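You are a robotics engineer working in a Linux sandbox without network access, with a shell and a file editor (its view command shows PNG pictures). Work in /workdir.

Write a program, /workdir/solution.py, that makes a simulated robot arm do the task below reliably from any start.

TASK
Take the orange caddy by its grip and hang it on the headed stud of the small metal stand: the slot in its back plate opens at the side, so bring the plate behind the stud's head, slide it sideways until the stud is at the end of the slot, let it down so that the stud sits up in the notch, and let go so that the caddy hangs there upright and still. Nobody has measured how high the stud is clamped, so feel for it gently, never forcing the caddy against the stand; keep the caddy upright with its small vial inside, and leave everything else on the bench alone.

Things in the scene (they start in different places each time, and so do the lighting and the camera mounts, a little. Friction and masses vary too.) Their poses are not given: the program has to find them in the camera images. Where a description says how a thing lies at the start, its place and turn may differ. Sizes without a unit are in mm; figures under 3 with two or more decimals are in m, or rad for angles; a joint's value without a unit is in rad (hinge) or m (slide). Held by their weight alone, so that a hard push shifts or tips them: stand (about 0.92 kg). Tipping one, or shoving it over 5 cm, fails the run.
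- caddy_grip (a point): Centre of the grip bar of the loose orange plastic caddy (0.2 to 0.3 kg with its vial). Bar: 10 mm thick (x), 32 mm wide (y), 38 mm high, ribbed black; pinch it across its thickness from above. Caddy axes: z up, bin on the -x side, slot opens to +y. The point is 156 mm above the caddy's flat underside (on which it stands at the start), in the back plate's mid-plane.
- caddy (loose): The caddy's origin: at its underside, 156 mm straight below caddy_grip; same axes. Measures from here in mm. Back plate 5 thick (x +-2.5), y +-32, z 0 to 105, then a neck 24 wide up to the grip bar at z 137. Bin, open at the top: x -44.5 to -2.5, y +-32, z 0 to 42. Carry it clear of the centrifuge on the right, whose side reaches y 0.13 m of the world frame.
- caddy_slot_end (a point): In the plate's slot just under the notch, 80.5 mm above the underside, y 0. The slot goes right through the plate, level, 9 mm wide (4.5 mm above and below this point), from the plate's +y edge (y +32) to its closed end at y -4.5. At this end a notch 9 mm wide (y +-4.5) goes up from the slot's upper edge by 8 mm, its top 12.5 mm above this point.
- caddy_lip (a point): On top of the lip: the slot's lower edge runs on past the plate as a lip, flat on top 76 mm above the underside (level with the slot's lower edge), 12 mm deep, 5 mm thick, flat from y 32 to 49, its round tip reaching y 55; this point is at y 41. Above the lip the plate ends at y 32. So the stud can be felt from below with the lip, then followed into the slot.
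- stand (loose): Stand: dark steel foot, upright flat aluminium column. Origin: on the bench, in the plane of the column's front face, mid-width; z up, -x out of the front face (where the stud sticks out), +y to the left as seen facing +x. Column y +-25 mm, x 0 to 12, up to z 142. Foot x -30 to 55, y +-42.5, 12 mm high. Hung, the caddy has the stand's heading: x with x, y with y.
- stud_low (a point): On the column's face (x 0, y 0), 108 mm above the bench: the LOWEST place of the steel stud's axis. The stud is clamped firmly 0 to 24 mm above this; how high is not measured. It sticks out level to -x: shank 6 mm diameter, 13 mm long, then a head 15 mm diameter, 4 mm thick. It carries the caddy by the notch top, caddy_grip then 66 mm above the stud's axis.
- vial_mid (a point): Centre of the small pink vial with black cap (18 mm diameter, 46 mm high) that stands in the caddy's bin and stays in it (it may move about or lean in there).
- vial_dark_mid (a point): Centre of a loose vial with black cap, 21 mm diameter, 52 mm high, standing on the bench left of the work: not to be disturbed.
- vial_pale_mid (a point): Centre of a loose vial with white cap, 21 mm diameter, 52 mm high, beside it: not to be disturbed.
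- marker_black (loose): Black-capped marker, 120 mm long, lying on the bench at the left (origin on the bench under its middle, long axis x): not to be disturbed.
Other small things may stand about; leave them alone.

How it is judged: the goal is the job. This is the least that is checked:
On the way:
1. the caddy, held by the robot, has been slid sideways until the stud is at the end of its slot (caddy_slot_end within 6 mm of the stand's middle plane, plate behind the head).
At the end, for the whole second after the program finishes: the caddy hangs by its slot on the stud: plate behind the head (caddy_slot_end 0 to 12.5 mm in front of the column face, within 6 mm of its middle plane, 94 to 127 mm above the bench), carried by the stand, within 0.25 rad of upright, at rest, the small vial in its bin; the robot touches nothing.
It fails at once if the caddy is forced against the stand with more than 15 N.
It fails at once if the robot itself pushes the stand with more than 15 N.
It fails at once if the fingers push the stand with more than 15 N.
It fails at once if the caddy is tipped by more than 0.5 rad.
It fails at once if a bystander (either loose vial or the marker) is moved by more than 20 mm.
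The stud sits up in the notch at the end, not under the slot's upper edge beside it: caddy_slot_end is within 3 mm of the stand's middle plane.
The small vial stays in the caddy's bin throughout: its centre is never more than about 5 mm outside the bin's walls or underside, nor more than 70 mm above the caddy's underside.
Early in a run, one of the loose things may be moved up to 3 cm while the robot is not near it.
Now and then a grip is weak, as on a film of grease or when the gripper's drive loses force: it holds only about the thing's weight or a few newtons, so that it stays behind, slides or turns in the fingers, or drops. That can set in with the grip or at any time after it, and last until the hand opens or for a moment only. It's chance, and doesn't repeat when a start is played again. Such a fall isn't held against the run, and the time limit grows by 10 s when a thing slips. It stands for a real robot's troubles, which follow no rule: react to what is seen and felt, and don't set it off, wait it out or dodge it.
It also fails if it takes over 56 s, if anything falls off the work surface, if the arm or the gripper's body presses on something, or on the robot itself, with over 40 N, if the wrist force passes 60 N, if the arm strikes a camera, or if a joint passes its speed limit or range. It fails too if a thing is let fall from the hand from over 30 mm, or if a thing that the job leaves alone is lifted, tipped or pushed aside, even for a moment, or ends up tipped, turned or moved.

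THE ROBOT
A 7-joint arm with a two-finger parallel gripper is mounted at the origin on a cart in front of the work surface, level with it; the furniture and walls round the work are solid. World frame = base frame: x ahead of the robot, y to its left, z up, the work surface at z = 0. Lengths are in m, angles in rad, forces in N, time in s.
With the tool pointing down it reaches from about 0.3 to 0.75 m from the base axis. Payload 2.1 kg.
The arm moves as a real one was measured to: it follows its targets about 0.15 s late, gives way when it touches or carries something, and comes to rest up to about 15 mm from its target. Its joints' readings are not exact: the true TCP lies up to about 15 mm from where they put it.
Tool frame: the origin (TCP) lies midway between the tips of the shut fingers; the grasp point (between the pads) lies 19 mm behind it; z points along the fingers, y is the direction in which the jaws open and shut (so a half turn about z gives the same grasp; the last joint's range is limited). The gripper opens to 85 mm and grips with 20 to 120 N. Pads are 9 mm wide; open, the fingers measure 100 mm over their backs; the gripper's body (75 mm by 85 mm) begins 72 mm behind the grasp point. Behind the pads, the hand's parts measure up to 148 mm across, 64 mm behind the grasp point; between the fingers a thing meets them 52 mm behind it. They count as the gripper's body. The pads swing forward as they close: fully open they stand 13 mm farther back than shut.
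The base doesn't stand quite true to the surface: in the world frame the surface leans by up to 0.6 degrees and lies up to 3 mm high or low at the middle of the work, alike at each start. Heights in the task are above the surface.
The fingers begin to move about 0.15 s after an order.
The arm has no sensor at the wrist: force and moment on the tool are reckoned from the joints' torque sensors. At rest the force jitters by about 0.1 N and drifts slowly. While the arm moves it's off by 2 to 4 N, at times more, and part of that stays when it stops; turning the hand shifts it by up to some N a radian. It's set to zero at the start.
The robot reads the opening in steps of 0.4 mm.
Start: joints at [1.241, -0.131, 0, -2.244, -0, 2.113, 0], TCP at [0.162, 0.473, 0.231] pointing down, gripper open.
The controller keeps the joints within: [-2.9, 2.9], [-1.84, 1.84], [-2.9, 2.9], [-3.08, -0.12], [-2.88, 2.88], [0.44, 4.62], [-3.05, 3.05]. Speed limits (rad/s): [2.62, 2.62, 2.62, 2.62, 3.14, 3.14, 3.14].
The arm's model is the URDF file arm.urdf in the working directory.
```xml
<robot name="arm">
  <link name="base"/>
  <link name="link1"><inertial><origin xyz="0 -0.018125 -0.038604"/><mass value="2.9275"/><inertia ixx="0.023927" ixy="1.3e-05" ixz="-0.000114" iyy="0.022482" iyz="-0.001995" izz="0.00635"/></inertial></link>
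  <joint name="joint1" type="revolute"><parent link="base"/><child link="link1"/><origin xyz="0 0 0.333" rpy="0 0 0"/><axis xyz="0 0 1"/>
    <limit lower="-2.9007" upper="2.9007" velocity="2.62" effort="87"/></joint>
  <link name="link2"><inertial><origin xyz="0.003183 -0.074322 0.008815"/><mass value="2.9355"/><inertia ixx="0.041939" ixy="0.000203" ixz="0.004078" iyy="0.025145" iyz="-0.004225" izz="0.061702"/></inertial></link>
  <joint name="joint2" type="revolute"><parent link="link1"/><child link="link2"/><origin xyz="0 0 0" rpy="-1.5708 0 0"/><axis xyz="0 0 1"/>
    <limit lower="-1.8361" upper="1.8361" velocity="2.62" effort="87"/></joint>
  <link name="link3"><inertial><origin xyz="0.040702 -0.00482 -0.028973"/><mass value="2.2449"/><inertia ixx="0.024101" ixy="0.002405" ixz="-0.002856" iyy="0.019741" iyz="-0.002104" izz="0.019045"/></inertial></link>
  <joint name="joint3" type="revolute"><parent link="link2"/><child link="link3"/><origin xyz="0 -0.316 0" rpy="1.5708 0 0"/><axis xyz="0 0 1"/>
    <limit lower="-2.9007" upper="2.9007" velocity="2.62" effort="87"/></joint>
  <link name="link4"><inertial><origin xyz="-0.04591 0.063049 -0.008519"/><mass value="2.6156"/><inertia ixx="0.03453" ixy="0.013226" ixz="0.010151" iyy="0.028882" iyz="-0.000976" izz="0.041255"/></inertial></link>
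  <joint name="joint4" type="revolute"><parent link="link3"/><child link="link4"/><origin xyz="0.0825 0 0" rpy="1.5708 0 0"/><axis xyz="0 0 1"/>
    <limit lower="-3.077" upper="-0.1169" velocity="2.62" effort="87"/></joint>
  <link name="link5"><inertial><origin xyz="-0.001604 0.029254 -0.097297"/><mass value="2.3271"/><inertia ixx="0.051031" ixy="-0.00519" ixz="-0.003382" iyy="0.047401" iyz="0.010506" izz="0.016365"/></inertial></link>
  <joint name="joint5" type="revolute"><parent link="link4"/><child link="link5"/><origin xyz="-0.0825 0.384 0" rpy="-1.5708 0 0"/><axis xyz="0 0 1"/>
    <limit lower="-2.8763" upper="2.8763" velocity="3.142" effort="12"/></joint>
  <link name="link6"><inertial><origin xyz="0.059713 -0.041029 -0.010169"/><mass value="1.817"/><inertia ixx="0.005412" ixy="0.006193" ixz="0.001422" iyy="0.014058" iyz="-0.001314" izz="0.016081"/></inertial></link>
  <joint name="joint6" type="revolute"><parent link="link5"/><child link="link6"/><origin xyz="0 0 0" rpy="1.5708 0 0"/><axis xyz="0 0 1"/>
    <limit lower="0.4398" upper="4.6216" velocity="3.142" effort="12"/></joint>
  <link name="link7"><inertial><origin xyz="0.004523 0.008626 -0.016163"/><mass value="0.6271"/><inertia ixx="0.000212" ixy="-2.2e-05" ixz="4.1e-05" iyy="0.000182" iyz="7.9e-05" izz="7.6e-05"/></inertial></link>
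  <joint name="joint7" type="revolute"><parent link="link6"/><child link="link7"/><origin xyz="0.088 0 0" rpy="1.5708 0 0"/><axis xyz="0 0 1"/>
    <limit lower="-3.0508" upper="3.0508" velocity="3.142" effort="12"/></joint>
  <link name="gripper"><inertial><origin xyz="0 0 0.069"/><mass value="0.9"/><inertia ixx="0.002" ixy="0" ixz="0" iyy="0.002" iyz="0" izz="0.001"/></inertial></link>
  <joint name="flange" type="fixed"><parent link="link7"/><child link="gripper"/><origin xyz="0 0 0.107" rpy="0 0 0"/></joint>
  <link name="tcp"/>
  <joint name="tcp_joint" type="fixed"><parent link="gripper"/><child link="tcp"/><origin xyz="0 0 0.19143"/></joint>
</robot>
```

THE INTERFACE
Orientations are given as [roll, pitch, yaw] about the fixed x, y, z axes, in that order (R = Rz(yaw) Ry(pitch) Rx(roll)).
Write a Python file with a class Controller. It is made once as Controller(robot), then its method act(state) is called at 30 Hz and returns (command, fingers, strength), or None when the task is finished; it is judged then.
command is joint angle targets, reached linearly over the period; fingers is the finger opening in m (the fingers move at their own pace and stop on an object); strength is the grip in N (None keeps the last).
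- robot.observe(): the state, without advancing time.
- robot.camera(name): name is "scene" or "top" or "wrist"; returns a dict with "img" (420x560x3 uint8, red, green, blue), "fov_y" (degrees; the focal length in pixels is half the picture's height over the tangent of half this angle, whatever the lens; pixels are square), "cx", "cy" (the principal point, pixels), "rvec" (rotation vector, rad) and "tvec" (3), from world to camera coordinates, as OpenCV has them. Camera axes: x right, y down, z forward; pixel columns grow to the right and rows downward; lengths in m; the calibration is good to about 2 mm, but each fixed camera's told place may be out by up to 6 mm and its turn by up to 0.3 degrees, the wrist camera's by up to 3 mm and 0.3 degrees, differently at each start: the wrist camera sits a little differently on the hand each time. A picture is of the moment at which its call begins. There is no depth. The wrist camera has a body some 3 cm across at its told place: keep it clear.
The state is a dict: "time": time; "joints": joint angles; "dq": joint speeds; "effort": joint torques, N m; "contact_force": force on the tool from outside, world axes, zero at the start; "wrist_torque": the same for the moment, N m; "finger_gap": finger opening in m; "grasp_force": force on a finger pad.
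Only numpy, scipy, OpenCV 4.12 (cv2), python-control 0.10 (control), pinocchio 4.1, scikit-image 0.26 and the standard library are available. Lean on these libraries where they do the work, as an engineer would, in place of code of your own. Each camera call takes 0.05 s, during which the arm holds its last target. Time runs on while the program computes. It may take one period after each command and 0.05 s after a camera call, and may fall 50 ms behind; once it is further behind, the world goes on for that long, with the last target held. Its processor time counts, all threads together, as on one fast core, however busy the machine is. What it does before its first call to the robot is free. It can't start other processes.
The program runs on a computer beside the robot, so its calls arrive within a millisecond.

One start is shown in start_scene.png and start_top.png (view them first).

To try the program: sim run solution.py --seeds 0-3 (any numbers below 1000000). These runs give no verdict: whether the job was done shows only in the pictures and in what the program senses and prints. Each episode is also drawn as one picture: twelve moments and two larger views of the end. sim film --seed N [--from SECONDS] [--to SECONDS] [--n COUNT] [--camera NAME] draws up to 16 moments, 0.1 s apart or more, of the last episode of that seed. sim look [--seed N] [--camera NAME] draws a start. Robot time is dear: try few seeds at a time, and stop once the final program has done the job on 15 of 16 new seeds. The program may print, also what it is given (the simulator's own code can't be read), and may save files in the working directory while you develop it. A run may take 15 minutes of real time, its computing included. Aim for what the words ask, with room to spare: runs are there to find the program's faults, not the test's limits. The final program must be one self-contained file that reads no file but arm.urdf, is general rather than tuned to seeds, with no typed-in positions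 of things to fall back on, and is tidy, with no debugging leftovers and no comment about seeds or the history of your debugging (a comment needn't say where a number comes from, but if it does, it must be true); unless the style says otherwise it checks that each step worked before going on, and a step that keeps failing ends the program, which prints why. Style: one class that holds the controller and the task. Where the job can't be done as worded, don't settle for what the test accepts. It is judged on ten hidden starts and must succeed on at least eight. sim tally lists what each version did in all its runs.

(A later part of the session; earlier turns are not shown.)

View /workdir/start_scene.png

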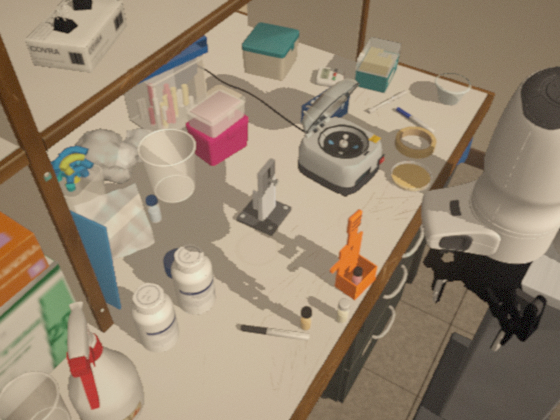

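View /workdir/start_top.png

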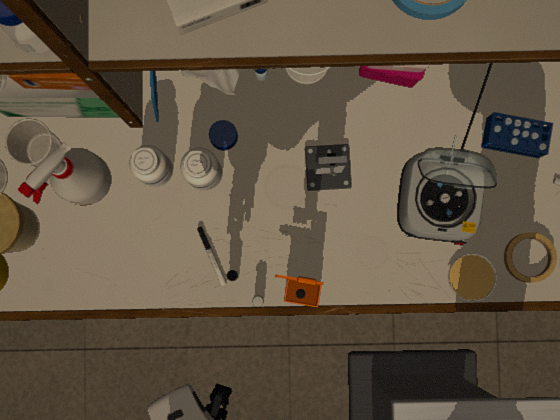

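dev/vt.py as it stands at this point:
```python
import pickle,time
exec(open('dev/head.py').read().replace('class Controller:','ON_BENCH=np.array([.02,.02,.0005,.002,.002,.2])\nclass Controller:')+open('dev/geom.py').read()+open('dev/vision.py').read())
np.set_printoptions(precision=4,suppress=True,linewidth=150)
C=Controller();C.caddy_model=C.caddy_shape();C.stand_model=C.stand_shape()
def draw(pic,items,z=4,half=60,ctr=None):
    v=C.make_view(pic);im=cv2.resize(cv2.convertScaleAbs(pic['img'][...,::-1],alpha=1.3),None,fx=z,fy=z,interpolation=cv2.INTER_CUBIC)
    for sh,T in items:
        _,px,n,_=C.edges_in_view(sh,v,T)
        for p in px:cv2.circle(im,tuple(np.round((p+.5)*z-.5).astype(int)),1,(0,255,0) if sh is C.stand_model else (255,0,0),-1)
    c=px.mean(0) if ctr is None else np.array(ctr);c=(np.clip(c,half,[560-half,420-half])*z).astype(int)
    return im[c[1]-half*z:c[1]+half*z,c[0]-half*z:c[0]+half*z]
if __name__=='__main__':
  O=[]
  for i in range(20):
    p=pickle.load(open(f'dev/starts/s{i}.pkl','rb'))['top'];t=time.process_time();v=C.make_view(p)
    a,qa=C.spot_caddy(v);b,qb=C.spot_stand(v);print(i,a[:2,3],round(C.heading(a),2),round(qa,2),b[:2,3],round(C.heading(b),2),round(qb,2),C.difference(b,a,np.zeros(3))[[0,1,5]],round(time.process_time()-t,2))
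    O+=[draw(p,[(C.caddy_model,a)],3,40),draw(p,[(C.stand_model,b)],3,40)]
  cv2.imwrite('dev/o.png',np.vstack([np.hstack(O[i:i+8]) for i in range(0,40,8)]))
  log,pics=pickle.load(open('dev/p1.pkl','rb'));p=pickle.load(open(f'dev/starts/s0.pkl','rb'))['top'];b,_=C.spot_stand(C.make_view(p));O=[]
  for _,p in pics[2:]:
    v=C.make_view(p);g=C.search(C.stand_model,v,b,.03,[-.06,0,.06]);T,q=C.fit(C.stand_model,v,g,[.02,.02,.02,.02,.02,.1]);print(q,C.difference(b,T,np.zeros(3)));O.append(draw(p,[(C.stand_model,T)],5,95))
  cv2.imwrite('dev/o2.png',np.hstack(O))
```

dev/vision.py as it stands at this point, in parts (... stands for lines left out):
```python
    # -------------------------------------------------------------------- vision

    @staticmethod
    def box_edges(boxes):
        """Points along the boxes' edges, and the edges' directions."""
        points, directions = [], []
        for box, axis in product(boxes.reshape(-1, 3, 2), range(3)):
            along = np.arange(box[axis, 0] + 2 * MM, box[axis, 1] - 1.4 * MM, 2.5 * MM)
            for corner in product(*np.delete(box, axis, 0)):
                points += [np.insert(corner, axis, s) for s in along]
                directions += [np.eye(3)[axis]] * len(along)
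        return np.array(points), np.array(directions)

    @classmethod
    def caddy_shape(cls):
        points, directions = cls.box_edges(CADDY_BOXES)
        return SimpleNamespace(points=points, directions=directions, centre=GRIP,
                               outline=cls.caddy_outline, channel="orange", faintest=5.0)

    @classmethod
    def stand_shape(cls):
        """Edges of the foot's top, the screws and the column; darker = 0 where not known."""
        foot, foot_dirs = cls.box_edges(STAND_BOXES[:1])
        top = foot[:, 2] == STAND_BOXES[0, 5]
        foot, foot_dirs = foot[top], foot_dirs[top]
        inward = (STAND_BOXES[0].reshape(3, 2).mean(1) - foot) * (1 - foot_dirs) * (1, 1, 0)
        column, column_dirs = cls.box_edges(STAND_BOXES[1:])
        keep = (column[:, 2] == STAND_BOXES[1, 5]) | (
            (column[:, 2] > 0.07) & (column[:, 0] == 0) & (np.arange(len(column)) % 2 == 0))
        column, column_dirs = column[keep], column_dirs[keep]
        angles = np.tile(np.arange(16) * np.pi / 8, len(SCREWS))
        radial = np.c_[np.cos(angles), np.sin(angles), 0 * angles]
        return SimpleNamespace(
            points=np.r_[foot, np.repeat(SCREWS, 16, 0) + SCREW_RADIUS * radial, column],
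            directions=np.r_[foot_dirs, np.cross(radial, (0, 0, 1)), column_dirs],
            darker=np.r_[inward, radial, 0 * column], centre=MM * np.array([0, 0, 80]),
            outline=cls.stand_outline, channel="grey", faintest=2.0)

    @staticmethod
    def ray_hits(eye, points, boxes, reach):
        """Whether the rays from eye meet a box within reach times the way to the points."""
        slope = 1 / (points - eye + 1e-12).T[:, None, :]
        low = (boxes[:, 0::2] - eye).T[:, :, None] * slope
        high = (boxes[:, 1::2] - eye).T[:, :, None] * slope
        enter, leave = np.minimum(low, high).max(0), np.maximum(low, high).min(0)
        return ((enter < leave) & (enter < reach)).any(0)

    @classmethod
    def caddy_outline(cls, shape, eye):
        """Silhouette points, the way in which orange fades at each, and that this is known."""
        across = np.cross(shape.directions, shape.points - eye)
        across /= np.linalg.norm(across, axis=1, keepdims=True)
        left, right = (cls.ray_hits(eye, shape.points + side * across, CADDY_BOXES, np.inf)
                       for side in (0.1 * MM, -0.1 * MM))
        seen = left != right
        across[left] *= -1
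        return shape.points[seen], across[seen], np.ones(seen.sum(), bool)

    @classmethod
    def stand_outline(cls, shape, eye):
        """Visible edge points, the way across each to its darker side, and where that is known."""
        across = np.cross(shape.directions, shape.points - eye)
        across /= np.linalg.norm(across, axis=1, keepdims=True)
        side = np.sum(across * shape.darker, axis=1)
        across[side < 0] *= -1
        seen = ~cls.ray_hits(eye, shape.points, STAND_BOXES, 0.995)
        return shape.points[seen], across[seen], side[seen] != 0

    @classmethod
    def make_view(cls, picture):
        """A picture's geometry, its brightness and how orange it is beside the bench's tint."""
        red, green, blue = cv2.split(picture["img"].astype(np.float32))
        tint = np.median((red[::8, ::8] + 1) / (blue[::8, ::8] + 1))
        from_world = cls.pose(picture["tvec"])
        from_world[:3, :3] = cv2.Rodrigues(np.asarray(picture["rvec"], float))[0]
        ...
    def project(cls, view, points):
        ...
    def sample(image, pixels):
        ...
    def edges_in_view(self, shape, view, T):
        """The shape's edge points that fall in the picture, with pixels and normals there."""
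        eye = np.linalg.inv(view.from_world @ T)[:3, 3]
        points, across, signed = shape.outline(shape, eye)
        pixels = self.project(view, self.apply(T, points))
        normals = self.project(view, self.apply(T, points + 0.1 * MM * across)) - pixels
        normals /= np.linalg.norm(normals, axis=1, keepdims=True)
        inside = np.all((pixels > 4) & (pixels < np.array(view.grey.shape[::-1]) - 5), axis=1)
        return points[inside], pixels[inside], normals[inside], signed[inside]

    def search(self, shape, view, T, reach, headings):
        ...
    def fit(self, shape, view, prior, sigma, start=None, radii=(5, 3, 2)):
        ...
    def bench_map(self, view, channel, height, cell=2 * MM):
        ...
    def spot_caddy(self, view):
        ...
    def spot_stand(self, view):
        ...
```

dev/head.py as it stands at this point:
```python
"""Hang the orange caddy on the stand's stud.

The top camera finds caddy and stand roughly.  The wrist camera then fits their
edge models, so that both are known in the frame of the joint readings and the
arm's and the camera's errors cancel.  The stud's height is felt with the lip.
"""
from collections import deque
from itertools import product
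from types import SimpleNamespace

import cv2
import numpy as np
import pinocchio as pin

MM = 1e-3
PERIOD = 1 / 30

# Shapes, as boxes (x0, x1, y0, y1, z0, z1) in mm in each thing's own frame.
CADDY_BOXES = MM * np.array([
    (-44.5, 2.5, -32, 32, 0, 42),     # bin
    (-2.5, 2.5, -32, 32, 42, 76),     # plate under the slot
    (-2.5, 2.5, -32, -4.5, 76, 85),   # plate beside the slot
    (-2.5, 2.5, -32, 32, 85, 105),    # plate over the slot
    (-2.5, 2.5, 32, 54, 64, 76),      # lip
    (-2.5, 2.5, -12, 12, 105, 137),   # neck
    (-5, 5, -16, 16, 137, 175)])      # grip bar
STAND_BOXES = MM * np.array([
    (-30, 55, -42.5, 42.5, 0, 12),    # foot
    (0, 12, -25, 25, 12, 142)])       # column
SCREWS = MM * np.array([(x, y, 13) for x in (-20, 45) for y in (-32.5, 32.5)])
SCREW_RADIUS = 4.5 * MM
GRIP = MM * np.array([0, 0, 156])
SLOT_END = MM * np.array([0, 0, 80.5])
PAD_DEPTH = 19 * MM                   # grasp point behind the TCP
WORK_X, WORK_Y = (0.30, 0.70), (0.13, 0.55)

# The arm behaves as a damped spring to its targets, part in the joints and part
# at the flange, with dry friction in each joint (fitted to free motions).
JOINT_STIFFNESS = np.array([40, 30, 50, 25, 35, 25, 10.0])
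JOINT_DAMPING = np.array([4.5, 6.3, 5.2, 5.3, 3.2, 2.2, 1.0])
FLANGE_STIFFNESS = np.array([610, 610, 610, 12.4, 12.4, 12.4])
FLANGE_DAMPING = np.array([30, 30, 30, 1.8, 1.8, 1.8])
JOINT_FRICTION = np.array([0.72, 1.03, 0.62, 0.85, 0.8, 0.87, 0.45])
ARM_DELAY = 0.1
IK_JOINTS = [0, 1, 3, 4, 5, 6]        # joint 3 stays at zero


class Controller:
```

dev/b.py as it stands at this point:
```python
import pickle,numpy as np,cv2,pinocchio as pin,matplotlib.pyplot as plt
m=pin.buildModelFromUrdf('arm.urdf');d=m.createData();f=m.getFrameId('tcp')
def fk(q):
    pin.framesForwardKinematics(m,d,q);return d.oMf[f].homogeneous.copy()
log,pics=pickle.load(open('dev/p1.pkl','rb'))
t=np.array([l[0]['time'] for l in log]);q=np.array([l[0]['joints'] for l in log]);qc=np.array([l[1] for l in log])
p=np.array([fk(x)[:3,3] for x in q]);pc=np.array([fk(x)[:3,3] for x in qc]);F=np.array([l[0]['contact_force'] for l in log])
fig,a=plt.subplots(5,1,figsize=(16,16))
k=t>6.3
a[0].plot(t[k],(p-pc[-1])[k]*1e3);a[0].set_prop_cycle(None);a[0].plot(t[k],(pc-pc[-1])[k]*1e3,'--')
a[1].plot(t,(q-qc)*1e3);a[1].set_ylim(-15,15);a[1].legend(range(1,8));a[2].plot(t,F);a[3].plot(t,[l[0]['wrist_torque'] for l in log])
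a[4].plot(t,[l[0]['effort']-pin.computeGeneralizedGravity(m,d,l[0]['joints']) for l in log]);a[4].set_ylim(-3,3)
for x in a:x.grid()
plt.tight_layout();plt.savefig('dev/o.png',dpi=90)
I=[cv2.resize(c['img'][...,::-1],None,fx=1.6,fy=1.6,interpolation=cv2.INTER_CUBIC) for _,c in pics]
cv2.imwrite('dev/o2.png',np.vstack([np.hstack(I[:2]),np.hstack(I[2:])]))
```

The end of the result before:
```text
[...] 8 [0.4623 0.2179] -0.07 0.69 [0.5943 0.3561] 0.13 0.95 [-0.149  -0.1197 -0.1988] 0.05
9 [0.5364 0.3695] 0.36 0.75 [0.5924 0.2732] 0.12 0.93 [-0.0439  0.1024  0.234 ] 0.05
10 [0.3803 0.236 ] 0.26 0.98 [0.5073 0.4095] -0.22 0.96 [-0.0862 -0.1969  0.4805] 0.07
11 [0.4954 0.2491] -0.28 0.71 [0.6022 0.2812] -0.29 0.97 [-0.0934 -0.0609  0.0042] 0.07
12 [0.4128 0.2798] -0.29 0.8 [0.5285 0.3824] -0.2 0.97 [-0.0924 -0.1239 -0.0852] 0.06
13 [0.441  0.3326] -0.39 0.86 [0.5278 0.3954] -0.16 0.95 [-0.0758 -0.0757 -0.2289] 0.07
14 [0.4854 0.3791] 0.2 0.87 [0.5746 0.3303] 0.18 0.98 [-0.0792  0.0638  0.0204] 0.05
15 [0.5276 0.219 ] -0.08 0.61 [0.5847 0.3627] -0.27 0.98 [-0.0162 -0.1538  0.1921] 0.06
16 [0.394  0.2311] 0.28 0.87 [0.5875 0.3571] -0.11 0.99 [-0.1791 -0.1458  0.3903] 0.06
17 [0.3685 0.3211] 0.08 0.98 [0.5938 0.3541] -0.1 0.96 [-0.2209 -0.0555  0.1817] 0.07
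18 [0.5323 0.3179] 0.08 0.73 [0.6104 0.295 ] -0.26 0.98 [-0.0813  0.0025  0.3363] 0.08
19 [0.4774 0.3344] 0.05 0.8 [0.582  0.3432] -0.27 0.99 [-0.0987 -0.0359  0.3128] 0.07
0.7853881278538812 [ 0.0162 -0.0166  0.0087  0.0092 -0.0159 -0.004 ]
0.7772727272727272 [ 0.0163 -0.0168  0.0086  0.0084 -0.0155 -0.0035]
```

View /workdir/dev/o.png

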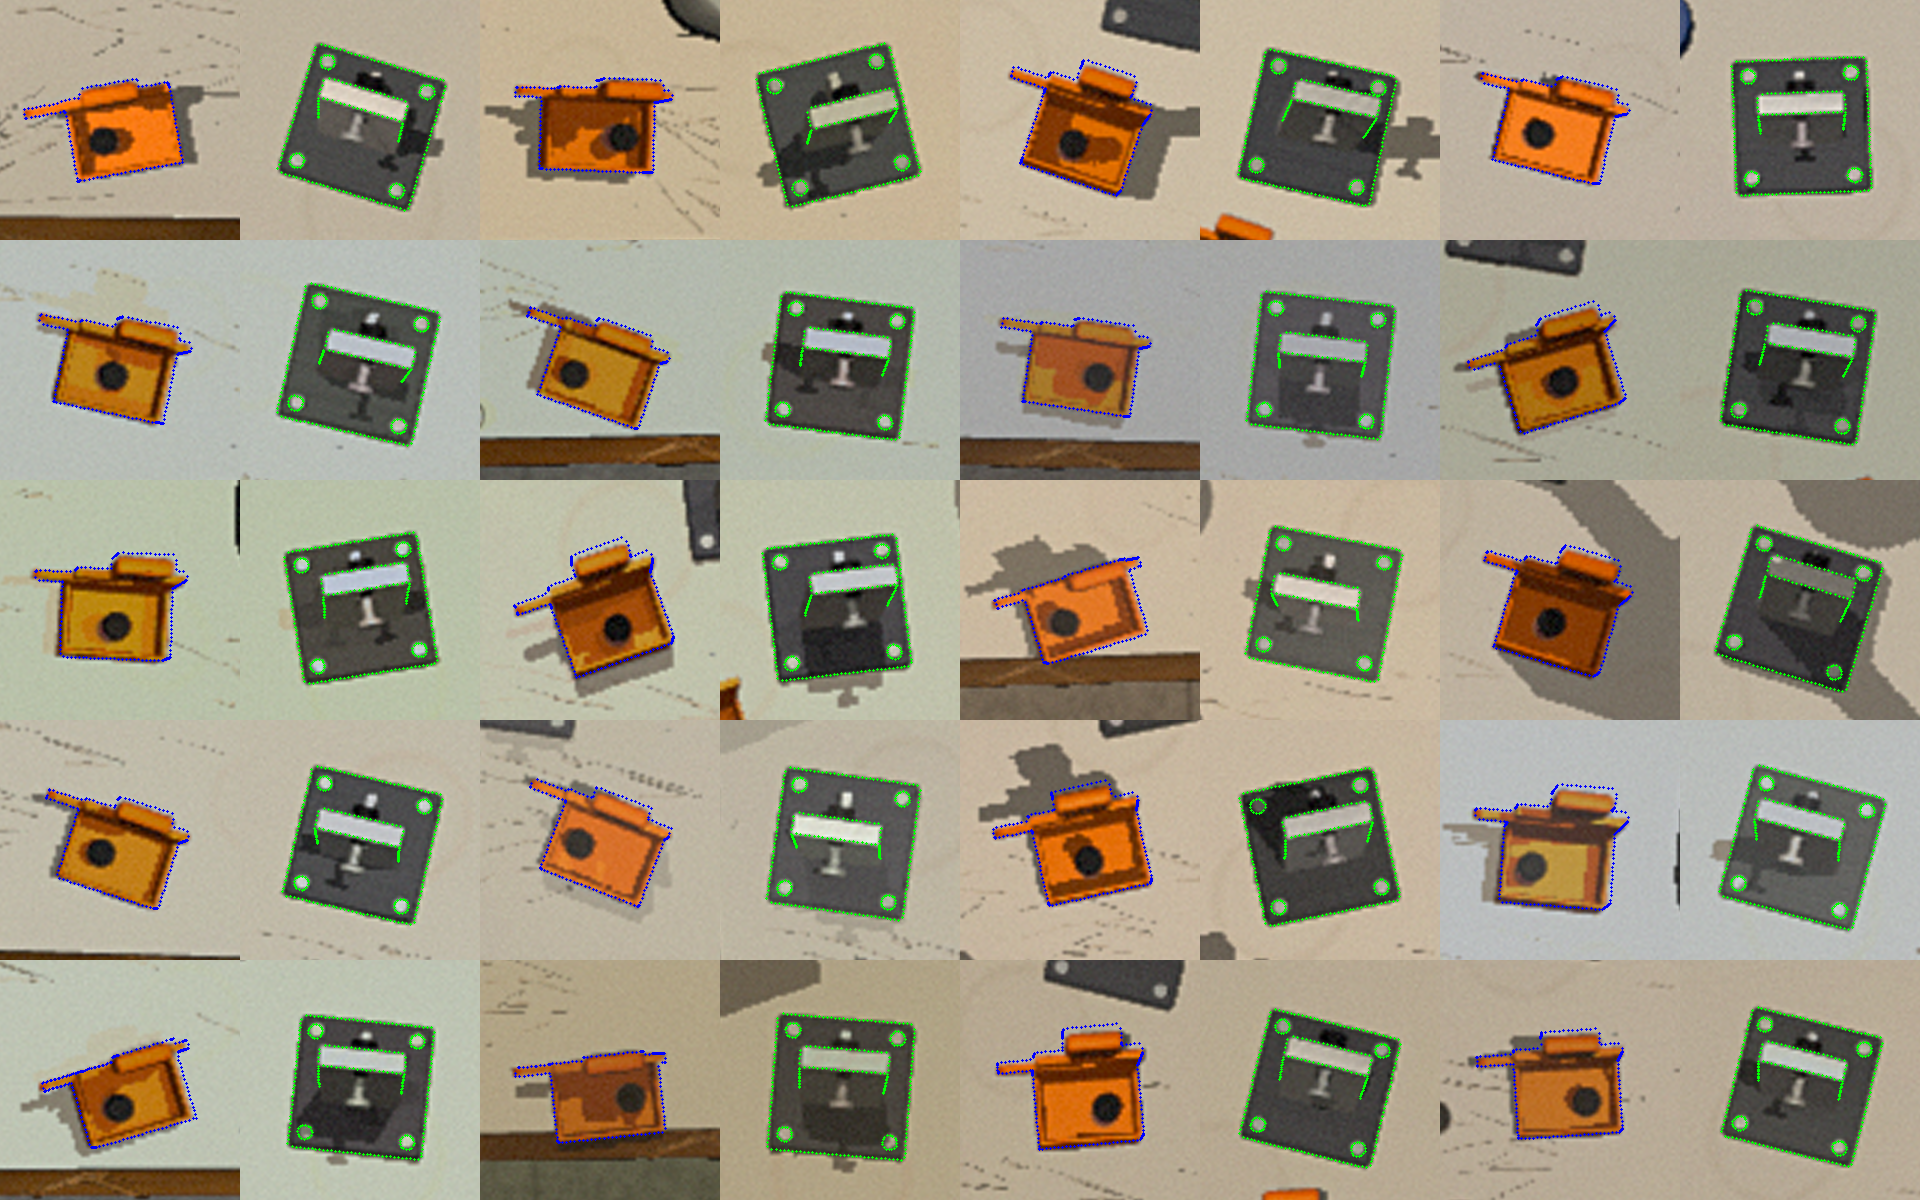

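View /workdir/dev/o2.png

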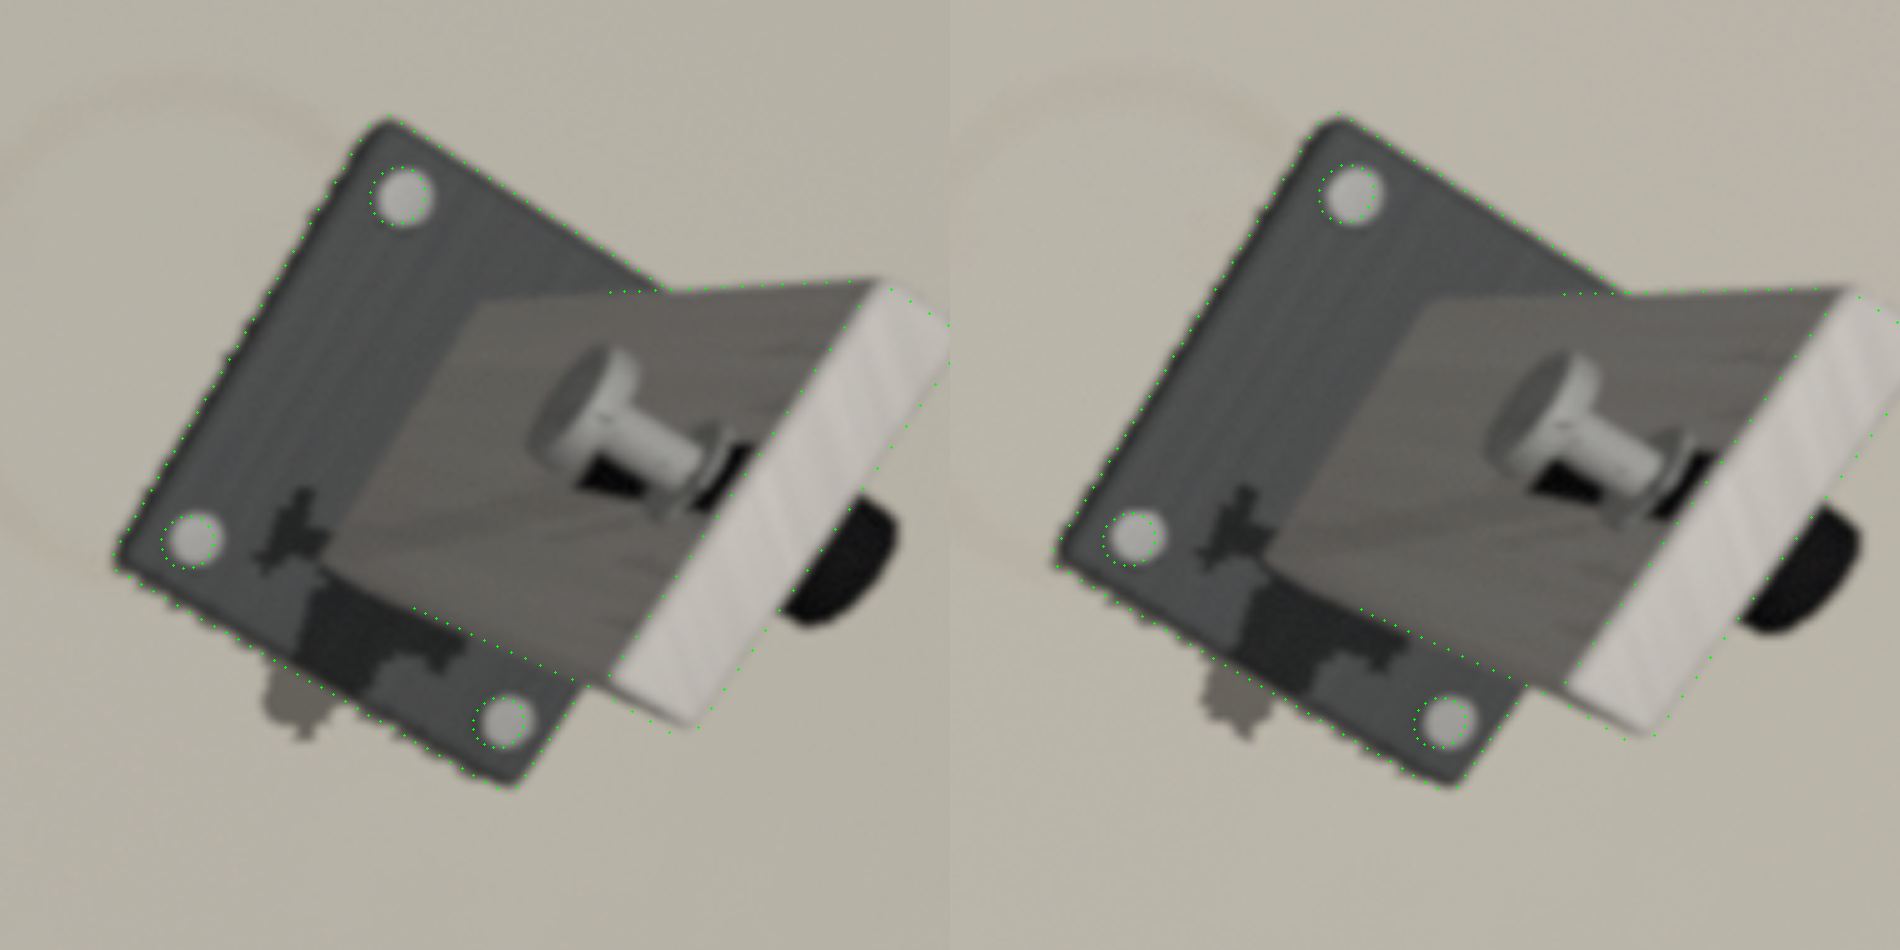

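```bash
cd /workdir; python - <<'E'
s=open('dev/vision.py').read()
a=s.index('    @classmethod\n    def stand_shape');b=s.index('    @staticmethod\n    def ray_hits')
s=s[:a]+'''    @classmethod
    def stand_shape(cls):
        column, column_dirs = cls.box_edges(STAND_BOXES[1:])
        top = column[:, 2] == STAND_BOXES[1, 5]
        front = (column[:, 2] > 70 * MM) & (column[:, 0] == 0) & (np.arange(len(column)) % 2 == 0)
        angles = np.tile(np.arange(16) * np.pi / 8, len(SCREWS))
        radial = np.c_[np.cos(angles), np.sin(angles), 0 * angles]
        return SimpleNamespace(
            foot=cls.box_edges(STAND_BOXES[:1]), column=(column[top | front], column_dirs[top | front]),
            screws=(np.repeat(SCREWS, 16, 0) + SCREW_RADIUS * radial, radial),
            centre=MM * np.array([0, 0, 80]), outline=cls.stand_outline, channel="grey", faintest=2.0)

'''+s[b:]
a=s.index('    @classmethod\n    def caddy_outline');b=s.index('    @classmethod\n    def make_view')
s=s[:a]+'''    @staticmethod
    def across(points, directions, eye):
        """Unit vectors that cross the edges as seen from eye."""
        vectors = np.cross(directions, points - eye)
        return vectors / np.linalg.norm(vectors, axis=1, keepdims=True)

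    @classmethod
    def silhouette(cls, points, directions, boxes, eye):
        """The edge points on the boxes' outline, and the way outward at each."""
        outward = cls.across(points, directions, eye)
        left, right = (cls.ray_hits(eye, points + side * outward, boxes, np.inf)
                       for side in (0.1 * MM, -0.1 * MM))
        outward[left] *= -1
        return points[left != right], outward[left != right]

    @classmethod
    def caddy_outline(cls, shape, eye):
        """Points, the way in which the channel falls at each, and whether that sign is sure."""
        points, outward = cls.silhouette(*shape.edges, CADDY_BOXES, eye)
        return points, outward, np.ones(len(points), bool)

    @classmethod
    def stand_outline(cls, shape, eye):
        """As caddy_outline: the foot is dark, the screws are bright, the column may be either."""
        foot, outward = cls.silhouette(*shape.foot, STAND_BOXES[:1], eye)
        points = np.r_[foot, shape.screws[0], shape.column[0]]
        darker = np.r_[-outward, shape.screws[1], cls.across(*shape.column, eye)]
        signed = np.arange(len(points)) < len(foot) + len(shape.screws[0])
        seen = ~cls.ray_hits(eye, points, STAND_BOXES[1:], 0.995)
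        return points[seen], darker[seen], signed[seen]

'''+s[b:]
s=s.replace('''        points, directions = cls.box_edges(CADDY_BOXES)
        return SimpleNamespace(points=points, directions=directions, centre=GRIP,''','''        return SimpleNamespace(edges=cls.box_edges(CADDY_BOXES), centre=GRIP,''')
s=s.replace('''axis=1)
        return points[inside]''','''axis=1)
        if shape is self.stand_model and len(points):
            inside &= self.sample(view.orange, pixels[:, None] + NEIGHBOURS).max(1) < 25
        return points[inside]''')
open('dev/vision.py','w').write(s)
s=open('dev/head.py').read()
s=s.replace('''

class Controller:
''','''
# How far a fitted pose may lie from the one expected: x, y, z, roll, pitch, yaw.
ON_BENCH = np.array([20 * MM, 20 * MM, 0.5 * MM, 0.002, 0.002, 0.2])
LOOSE = np.array([20 * MM, 20 * MM, 10 * MM, 0.02, 0.02, 0.1])
FALLEN = np.array([20 * MM, 20 * MM, 20 * MM, 0.2, 0.2, 0.2])
PINCHED = np.array([1 * MM, 5 * MM, 3 * MM, 0.05, 0.01, 0.01])
SETTLED = np.array([3 * MM, 3 * MM, 1 * MM, 0.01, 0.01, 0.02])
GOOD_MATCH = 0.45
NEIGHBOURS = np.array([(0, 0), (3, 0), (-3, 0), (0, 3), (0, -3)])

# The way of the caddy's slot end in the stand's frame.
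STUD_LOW, STUD_HIGH = 108 * MM, 132 * MM
SHANK_RADIUS, HEAD_RADIUS = 3 * MM, 7.5 * MM
LIP_TOP, LIP_Y = 76 * MM, 40 * MM
PLATE_X = -6.5 * MM                   # midway between column and head
STAGING_X = -30 * MM                  # in front of the head
CLEAR_X = -45 * MM                    # in front of the foot
CARRY_HEIGHT = STUD_LOW - HEAD_RADIUS - 3.5 * MM - LIP_TOP
NOTCH_DEPTH = 9.5 * MM                # from the slot's middle to hanging

OPEN, GRIP_FORCE = 44 * MM, 80.0
ATTEMPTS = 4


class Slipped(Exception):
    """The caddy has moved in the fingers, or left them."""


class StepFailed(Exception):
    """A step did not do what it should."""


class Controller:
''')
open('dev/head.py','w').write(s)
E
cat > dev/motion.py <<'E'
    def __init__(self, robot):
        self.model = pin.buildModelFromUrdf("arm.urdf")
        self.data = self.model.createData()
        self.tcp_id, self.flange_id = (self.model.getFrameId(name) for name in ("tcp", "gripper"))
        # The hand frame lies at the grasp point with a gripped caddy's axes, which
        # puts the wrist camera over the lip.
        self.tcp_to_hand = self.pose((0, 0, -PAD_DEPTH), (np.pi, 0, -np.pi / 2))
        self.caddy_model, self.stand_model = self.caddy_shape(), self.stand_shape()
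        self.caddy = self.stand = None    # poses in the frame of the joint readings
        self.hold = None                  # the caddy in the hand frame, while gripped
        self.first_hold = None            # the same, when last known to sit firm
        self.stud = None                  # the stud's height in the stand's frame, once felt
        self.fingers = OPEN
        self.looked_at = 0.0

        self.robot = robot
        self.state = robot.observe()
        self.reference = self.hand()
        self.plan = deque([(self.now, np.array(self.state["joints"]), np.zeros(7))], maxlen=10)
        self.integral = np.zeros(7)
        self.forces = deque([np.zeros(3)], maxlen=30)
        self.steps = self.task()

    def act(self, state):
        self.state = state
        self.forces.append(np.array(state["contact_force"]))
        try:
            next(self.steps)
        except StopIteration:
            return None
        return self.servo(), self.fingers, GRIP_FORCE

    @property
    def now(self):
        return self.state["time"]

#GEOM
    # -------------------------------------------------------------------- motion

    def hand(self, joints=None):
        pin.framesForwardKinematics(self.model, self.data, np.asarray(self.state["joints"] if joints is None else joints))
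        return self.data.oMf[self.tcp_id].homogeneous @ self.tcp_to_hand

    def jacobian(self, joints, frame):
        return pin.computeFrameJacobian(self.model, self.data, joints, frame, pin.LOCAL_WORLD_ALIGNED)

    def solve_joints(self, hand, joints):
        joints = joints.copy()
        goal = hand @ np.linalg.inv(self.tcp_to_hand)
        for _ in range(4):
            J = self.jacobian(joints, self.tcp_id)
            tcp = self.hand(joints) @ np.linalg.inv(self.tcp_to_hand)
            error = np.r_[goal[:3, 3] - tcp[:3, 3], pin.log3(goal[:3, :3] @ tcp[:3, :3].T)]
            joints[IK_JOINTS] += np.linalg.solve(J[:, IK_JOINTS], error)
        return joints

    def planned(self):
        """Where the joints should be by now, given the arm's delay, and how fast."""
        times, joints, speeds = zip(*self.plan)
        values = [np.interp(self.now - ARM_DELAY, times, column) for column in np.c_[joints, speeds].T]
        return np.array(values[:7]), np.array(values[7:])

    def servo(self):
        """Joint targets whose spring force carries the arm along the reference despite friction."""
        q, dq = np.asarray(self.state["joints"]), np.asarray(self.state["dq"])
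        before, last_joints, last_speed = self.plan[-1]
        dt = max(self.now - before, PERIOD)
        joints = self.solve_joints(self.reference, last_joints)
        speed = (joints - last_joints) / dt
        self.plan.append((self.now, joints, speed))
        wanted, wanted_speed = self.planned()
        error = wanted - q

        J = self.jacobian(q, self.flange_id)
        K = np.diag(JOINT_STIFFNESS) + (J.T * FLANGE_STIFFNESS) @ J
        D = np.diag(JOINT_DAMPING) + (J.T * FLANGE_DAMPING) @ J
        inertia = (pin.rnea(self.model, self.data, q, 0 * q, (speed - last_speed) / dt).copy()
                   - pin.computeGeneralizedGravity(self.model, self.data, q))
        self.integral = np.clip(self.integral + 3 * min(dt, 0.1) * K @ error, -INTEGRAL_LIMIT, INTEGRAL_LIMIT)
        friction = 0.85 * JOINT_FRICTION * np.tanh((speed + 4 * error) / 0.003)
        torque = inertia + D @ (speed + 0.3 * (wanted_speed - dq)) + friction + self.integral
        return joints + 0.4 * error + np.linalg.solve(K, torque)

    def lag(self):
        """How far the hand is behind its plan."""
        return self.hand(self.planned()[0])[:3, 3] - self.hand()[:3, 3]

    def push(self):
        """The force on the hand beyond that of a moment ago, which takes out the slow bias."""
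        forces = np.array(self.forces)
        return forces[-2:].mean(0) - np.median(forces[:max(1, len(forces) - 10)], axis=0)

    def halt(self):
        """Give up the rest of a move and stay where the arm is."""
        self.reference = self.hand()
        joints = self.solve_joints(self.reference, self.plan[-1][1])
        self.plan = deque([(self.now, joints, np.zeros(7))], maxlen=10)

    def wait(self, seconds):
        end = self.now + seconds
        while self.now < end - 1e-6:
            yield

    def move(self, goal, speed, turn_speed=0.8, until=None, watch=None):
        """Move the hand in a straight line; True if until() stopped it.

        watch, if given, is called a few times a second to check the move by camera.
        """
        start, end = (np.r_[T[:3, 3], pin.rpy.matrixToRpy(T[:3, :3])] for T in (self.reference, goal))
        ramp = 0.2 + min(2 * speed, 0.4)
        cruise = max(np.linalg.norm((end - start)[:3]) / speed, abs(end - start)[3:].max() / turn_speed, ramp)
        began = self.now - PERIOD
        while self.now - began < cruise + ramp + ARM_DELAY:
            if until and until():
                self.halt()
                return True
            if np.linalg.norm(self.push()) > FORCE_LIMIT:
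                self.halt()
                raise StepFailed("the hand met something on its way")
            if watch and self.now - self.looked_at > 0.3:
                watch()
            t = self.now - began - np.array([0, ramp, cruise, cruise + ramp])
            share = np.maximum(t, 0) ** 2 @ (1, -1, -1, 1) / (2 * ramp * cruise)
            self.reference = self.pose(*np.split(start + share * (end - start), 2))
            yield
        return False

    def shifted(self, shift):
        return self.pose(shift) @ self.reference

E
cat > dev/task.py <<'E'
    # ------------------------------------------------------------ keeping track

    def wrist_view(self):
        """A wrist picture, with the hand's pose at that moment."""
        hand = self.hand()
        view = self.make_view(self.robot.camera("wrist"))
        view.hand = hand
        self.state = self.robot.observe()
        self.looked_at = self.now
        return view

    def find_stand(self, view):
        """Fit the stand, searching round its last place if it is no longer there."""
        T, match = self.fit(self.stand_model, view, self.stand, LOOSE)
        if match < 0.7:
            guess = self.search(self.stand_model, view, self.stand, 55 * MM, np.arange(-0.24, 0.25, 0.08))
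            T, match = max((T, match), self.fit(self.stand_model, view, guess, LOOSE, radii=(6, 4, 3, 2)),
                           key=lambda result: result[1])
        if match < GOOD_MATCH:
            raise StepFailed("the wrist camera does not find the stand")
        self.stand = T

    def find_caddy(self, view):
        """Fit the free caddy, searching round its last place if it is no longer there."""
        T, match = self.fit(self.caddy_model, view, self.caddy, LOOSE)
        if match < 0.7:
            upright = self.pose(self.caddy[:3, 3] * (1, 1, 0), (0, 0, self.heading(self.caddy)))
            upright[2, 3] = self.stand[2, 3]
            guess = self.search(self.caddy_model, view, upright, 55 * MM, np.arange(-0.3, 0.31, 0.1))
            T, match = max((T, match), self.fit(self.caddy_model, view, guess, LOOSE, radii=(8, 5, 3, 2)),
                           key=lambda result: result[1])
        if match < GOOD_MATCH:
            raise StepFailed("the wrist camera does not find the caddy")
        self.caddy = T

    def track_hold(self, view):
        """Update how the caddy sits in the hand."""
        T, match = self.fit(self.caddy_model, view, view.hand @ self.hold, PINCHED, radii=(4, 2))
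        if match < 0.6:
            T, match = self.fit(self.caddy_model, view, view.hand @ self.hold, FALLEN, radii=(20, 12, 8, 5, 3, 2))
        self.caddy, self.hold = T, np.linalg.solve(view.hand, T)
        if match < GOOD_MATCH or self.state["finger_gap"] < 6 * MM:
            raise Slipped("the caddy has left the fingers")

    def check_grip(self, view=None):
        self.track_hold(view or self.wrist_view())
        slip = self.difference(self.first_hold, self.hold, GRIP)
        if np.linalg.norm(slip[:3]) > 4 * MM or np.linalg.norm(slip[3:]) > 0.04:
            raise Slipped("the caddy has slid in the fingers")

    def check_stand(self, view):
        T, match = self.fit(self.stand_model, view, self.stand, SETTLED, radii=(4, 2))
        if match > GOOD_MATCH:
            self.stand = T

    def check_all(self):
        view = self.wrist_view()
        self.check_stand(view)
        self.check_grip(view)

    def check_threaded(self):
        view = self.wrist_view()
        self.check_stand(view)
        self.track_hold(view)

    def caddy_at_stand(self):
        """The caddy's pose in the stand's frame."""
        return np.linalg.solve(self.stand, self.caddy if self.hold is None else self.hand() @ self.hold)

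    def stud_in_caddy(self):
        """The middle of the stud's shank, from the slot's end in the caddy's axes."""
        return self.apply(np.linalg.inv(self.caddy_at_stand()), np.array([PLATE_X, 0, self.stud])) - SLOT_END

    def threaded(self):
        if self.stud is None:
            return False
        x, y, z = self.stud_in_caddy()
        return abs(x) < 7 * MM and -6 * MM < y < 33 * MM and -5 * MM < z < 14 * MM

    def placing(self, x, y, z):
        """The hand pose that holds the caddy square to the stand with its origin there."""
        return self.stand @ self.pose((x, y, z)) @ np.linalg.inv(self.hold)

    def resisted(self, direction, force=1.5, lag=1.0 * MM):
        """A test for contact when moving that way: the hand falls behind and feels a push."""
        def test():
            behind, against = self.lag() @ direction, -self.push() @ direction
            return (behind > lag and against > force) or against > force + 2.5
        return test

    # ---------------------------------------------------------------------- task

    def task(self):
        for _ in range(ATTEMPTS):
            try:
                yield from self.recover()
                if self.stand is None:
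                    yield from self.survey()
                if self.hold is None:
                    yield from self.pick_up()
                if not self.threaded():
                    yield from self.carry_to_stand()
                    yield from self.feel_for_stud()
                yield from self.slide_on()
                yield from self.let_down()
                yield from self.let_go()
                yield from self.check_hanging()
                print(f"{self.now:.1f} s: the caddy hangs on the stud")
                return
            except (Slipped, StepFailed) as trouble:
                print(f"{self.now:.1f} s: {trouble}")
                self.halt()
                return

    def recover(self):
        yield from ()

    def survey(self):
        view = self.make_view(self.robot.camera("top"))
        (caddy, caddy_match), (stand, stand_match) = self.spot_caddy(view), self.spot_stand(view)
        self.state = self.robot.observe()
        if min(caddy_match, stand_match) < GOOD_MATCH:
            raise StepFailed("the top camera does not find both caddy and stand")
        self.caddy, self.stand = caddy, stand
        yield from self.move(stand @ self.pose((-0.05, -0.03, 0.24)), 0.3, turn_speed=1.9)
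        yield from self.wait(0.2)
        self.find_stand(self.wrist_view())
        # What set the two cameras apart for the stand does so for the caddy too.
        self.caddy = self.stand @ np.linalg.solve(stand, caddy)

    def pick_up(self):
        self.fingers = OPEN
        for height, speed in ((80 * MM, 0.25), (45 * MM, 0.1), (0, 0.07)):
            yield from self.move(self.pose((0, 0, height)) @ self.caddy @ self.pose(GRIP), speed)
            yield from self.wait(0.1)
            self.find_caddy(self.wrist_view())
        self.fingers = 0.0
        yield from self.wait(0.9)
        self.hold = np.linalg.solve(self.hand(), self.caddy)
        view = self.wrist_view()
        T, match = self.fit(self.caddy_model, view, self.caddy, FALLEN, radii=(10, 6, 3, 2))
        self.first_hold = self.hold = np.linalg.solve(view.hand, T)

    def carry_to_stand(self):
        rise = CARRY_HEIGHT - self.caddy_at_stand()[2, 3]
        yield from self.move(self.shifted((0, 0, rise)), 0.05, watch=self.check_grip)
        self.check_grip()
        goal = np.array([STAGING_X, -LIP_Y])
        here = self.caddy_at_stand()
        back = STAGING_X - 10 * MM - 55 * MM * abs(np.sin(self.heading(here)))
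        if here[0, 3] > back + 5 * MM:
            turned = self.pose((back, here[1, 3], CARRY_HEIGHT), (0, 0, self.heading(here)))
            yield from self.move(self.stand @ turned @ np.linalg.inv(self.hold), 0.08, watch=self.check_grip)
        way = goal - self.caddy_at_stand()[:2, 3]
        if np.linalg.norm(way) > 70 * MM:
            halfway = goal - way * 55 * MM / np.linalg.norm(way)
            yield from self.move(self.placing(*halfway, CARRY_HEIGHT), 0.12, watch=self.check_grip)
        self.find_stand(self.wrist_view())
        yield from self.move(self.placing(*goal, CARRY_HEIGHT), 0.08, watch=self.check_grip)
        yield from self.wait(0.2)
        self.check_all()
        yield from self.move(self.placing(*goal, CARRY_HEIGHT), 0.02)
        self.check_all()

    def feel_for_stud(self):
        if (yield from self.move(self.placing(PLATE_X, -LIP_Y, CARRY_HEIGHT), 0.02, watch=self.check_all,
                                 until=self.resisted(self.stand[:3, 0], 2.5, 1.5 * MM))):
            raise StepFailed("the plate met the stand on its way in")
        yield from self.wait(0.2)
        self.check_all()
        highest = STUD_HIGH - SHANK_RADIUS - LIP_TOP + 4 * MM
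        if not (yield from self.move(self.placing(PLATE_X, -LIP_Y, highest), 0.007, watch=self.check_all,
                                     until=self.resisted(self.stand[:3, 2]))):
            raise StepFailed("the lip felt no stud")
        self.stud = self.apply(self.caddy_at_stand(), np.array([0, LIP_Y, LIP_TOP]))[2] + SHANK_RADIUS
        print(f"{self.now:.1f} s: stud felt {self.stud / MM:.1f} mm above the bench")
        yield from self.move(self.placing(PLATE_X, -LIP_Y, self.stud - SLOT_END[2]), 0.01)
        yield from self.wait(0.2)
        self.check_all()

    def bringing_stud_to(self, y, z):
        """The hand pose, turned as now, that brings the stud to this place in the slot."""
        shift = (self.hand() @ self.hold)[:3, :3] @ (self.stud_in_caddy() - (0, y, z))
        goal = self.reference.copy()
        goal[:3, 3] = self.hand()[:3, 3] + shift
        return goal

    def slide_on(self):
        for y, speed in ((22 * MM, 0.012), (4 * MM, 0.02), (-0.5 * MM, 0.008)):
            if (yield from self.move(self.bringing_stud_to(y, 0), speed, watch=self.check_threaded,
                                     until=self.resisted(self.stand[:3, 1], 2.0, 1.5 * MM))):
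                print("resisted", self.stud_in_caddy())
                if self.stud_in_caddy()[1] > 2 * MM:
                    raise StepFailed("the slot caught on the stud")
            self.check_threaded()

    def let_down(self):
        yield from self.move(self.bringing_stud_to(0, NOTCH_DEPTH + 3 * MM), 0.008, watch=self.check_threaded,
                             until=self.resisted(-self.stand[:3, 2]))
        self.check_threaded()
        print(self.stud_in_caddy())
        if self.stud_in_caddy()[2] < NOTCH_DEPTH - 3 * MM:
            raise StepFailed("the stud did not go up into the notch")

    def let_go(self):
        self.caddy = self.hand() @ self.hold
        self.fingers, self.hold = OPEN, None
        yield from self.wait(0.8)
        yield from self.move(self.shifted((0, 0, 45 * MM)), 0.08)

    def check_hanging(self):
        for _ in range(4):
            view = self.wrist_view()
            self.check_stand(view)
            self.caddy, match = self.fit(self.caddy_model, view, self.caddy, FALLEN, radii=(10, 6, 3, 2))
            print(match, self.stud_in_caddy(), pin.rpy.matrixToRpy(self.caddy_at_stand()[:3, :3]))
            yield from self.wait(0.3)
E
sed -i 's/^ARM_DELAY = 0.1/ARM_DELAY = 0.1\nINTEGRAL_LIMIT = np.array([5, 8, 5, 6, 2.5, 2.5, 1.0])\nFORCE_LIMIT = 12.0/' dev/head.py
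cat > dev/build.py <<'E'
r=lambda n:open(f'dev/{n}.py').read()
open('solution.py','w').write(r('head')+r('motion').replace('#GEOM\n',r('geom'))+r('vision')+r('task'))
E
cat > dev/logger.py <<'E'


import pickle,time
np.set_printoptions(precision=4,suppress=True,linewidth=150)
Base=Controller
class Controller(Base):
    def __init__(s,robot):
        s.L=[];s.P=[];s.F=[];s.key=None
        class R:
            def observe(_):return robot.observe()
            def camera(_,n):
                p=robot.camera(n);s.P.append((s.now,n,p,s.hand()))
                if s.key is None:s.key='%05d'%int(abs(p['tvec'][0])*1e7%1e5);print('KEY',s.key)
                return p
        super().__init__(R())
    def fit(s,shape,view,prior,sigma,*a,**k):
        T,m=super().fit(shape,view,prior,sigma,*a,**k);s.F.append((len(s.P)-1,shape.channel,prior,T,m));return T,m
    def act(s,st):
        try:o=super().act(st)
        except Exception:
            import traceback;print(traceback.format_exc());o=None
        g=s.steps;names=[]
        while g is not None and getattr(g,'gi_frame',None):names.append(g.gi_code.co_name);g=g.gi_yieldfrom
        s.L.append(dict(st=s.state,hand=s.hand(),ref=s.reference.copy(),lag=s.lag(),push=s.push(),I=s.integral.copy(),hold=s.hold,stand=s.stand,stud=s.stud,step=names[1] if len(names)>1 else '',cmd=None if o is None else o[0]))
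        if o is None or s.now>64:
            pickle.dump((s.L,s.P,s.F),open(f'/workdir/dev/runs/{s.key}.pkl','wb'));return None
        return o
E
mkdir -p dev/runs; cat > dev/go.sh <<'E'
cd /workdir; cat solution.py dev/logger.py $2 > dev/logged.py; sim run dev/logged.py --seeds $1 > dev/out.txt; cat dev/out.txt | grep -v -e KEY -e printed:
awk '/^seed [0-9]+:/{s=$2;sub(":","",s)} /KEY/{print s,$NF}' dev/out.txt | while read s k; do mv dev/runs/$k.pkl dev/runs/s$s.pkl 2>/dev/null; done
E
python dev/build.py
cat > dev/lib.py <<'E'
import pickle,sys,time
exec(open('/workdir/solution.py').read())
np.set_printoptions(precision=2,suppress=True,linewidth=170)
class R:
    def observe(s):return dict(time=0,joints=np.array([1.241,-.131,0,-2.244,0,2.113,0]))
C=Controller(R())
def load(s):return pickle.load(open(f'/workdir/dev/runs/s{s}.pkl','rb'))
def draw(pic,items,z=4,half=60,ctr=None,gain=1.3):
    v=C.make_view(pic);im=cv2.resize(cv2.convertScaleAbs(pic['img'][...,::-1],alpha=gain),None,fx=z,fy=z,interpolation=cv2.INTER_CUBIC)
    for sh,T in items:
        _,px,n,_=C.edges_in_view(sh,v,T)
        for p in px:cv2.circle(im,tuple(np.round((p+.5)*z-.5).astype(int)),1,(0,255,0) if sh is C.stand_model else (255,0,0),-1)
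    c=px.mean(0) if ctr is None else np.array(ctr);c=(np.clip(c,half,[560-half,420-half])*z).astype(int)
    return im[c[1]-half*z:c[1]+half*z,c[0]-half*z:c[0]+half*z]
E
cat > dev/t1.py <<'E'
exec(open('dev/lib.py').read())
print(C.hand(),pin.rpy.matrixToRpy(C.hand()[:3,:3]))
log,pics=pickle.load(open('dev/p1.pkl','rb'));p=pickle.load(open(f'dev/starts/s0.pkl','rb'))['top'];b,_=C.spot_stand(C.make_view(p));O=[]
for st,p in pics[2:]:
    v=C.make_view(p);C.stand=b;t=time.time();C.find_stand(v);print(time.time()-t);T,q=C.fit(C.stand_model,v,C.stand,LOOSE);print(q,C.difference(b,T,np.zeros(3))*1e3);O.append(draw(p,[(C.stand_model,T)],5,95))
print(C.hand(st['joints']))
cv2.imwrite('dev/o2.png',np.hstack(O))
E
python dev/t1.py
```

View /workdir/dev/o2.png

```text
[[-0.95 -0.32  0.    0.16]
 [ 0.32 -0.95 -0.    0.47]
 [ 0.    0.    1.    0.25]
 [ 0.    0.    0.    1.  ]] [ 0.   -0.    2.81]
0.14612436294555664
0.7991266375545851 [ 18.12 -16.11   6.9    8.81 -25.68  -7.63]
0.14405202865600586
0.7816593886462883 [ 18.33 -16.38   7.11   8.26 -26.6   -7.89]
[[ 0.98 -0.22  0.01  0.51]
 [ 0.22  0.98  0.    0.26]
 [-0.01 -0.    1.    0.22]
 [ 0.    0.    0.    1.  ]]
```

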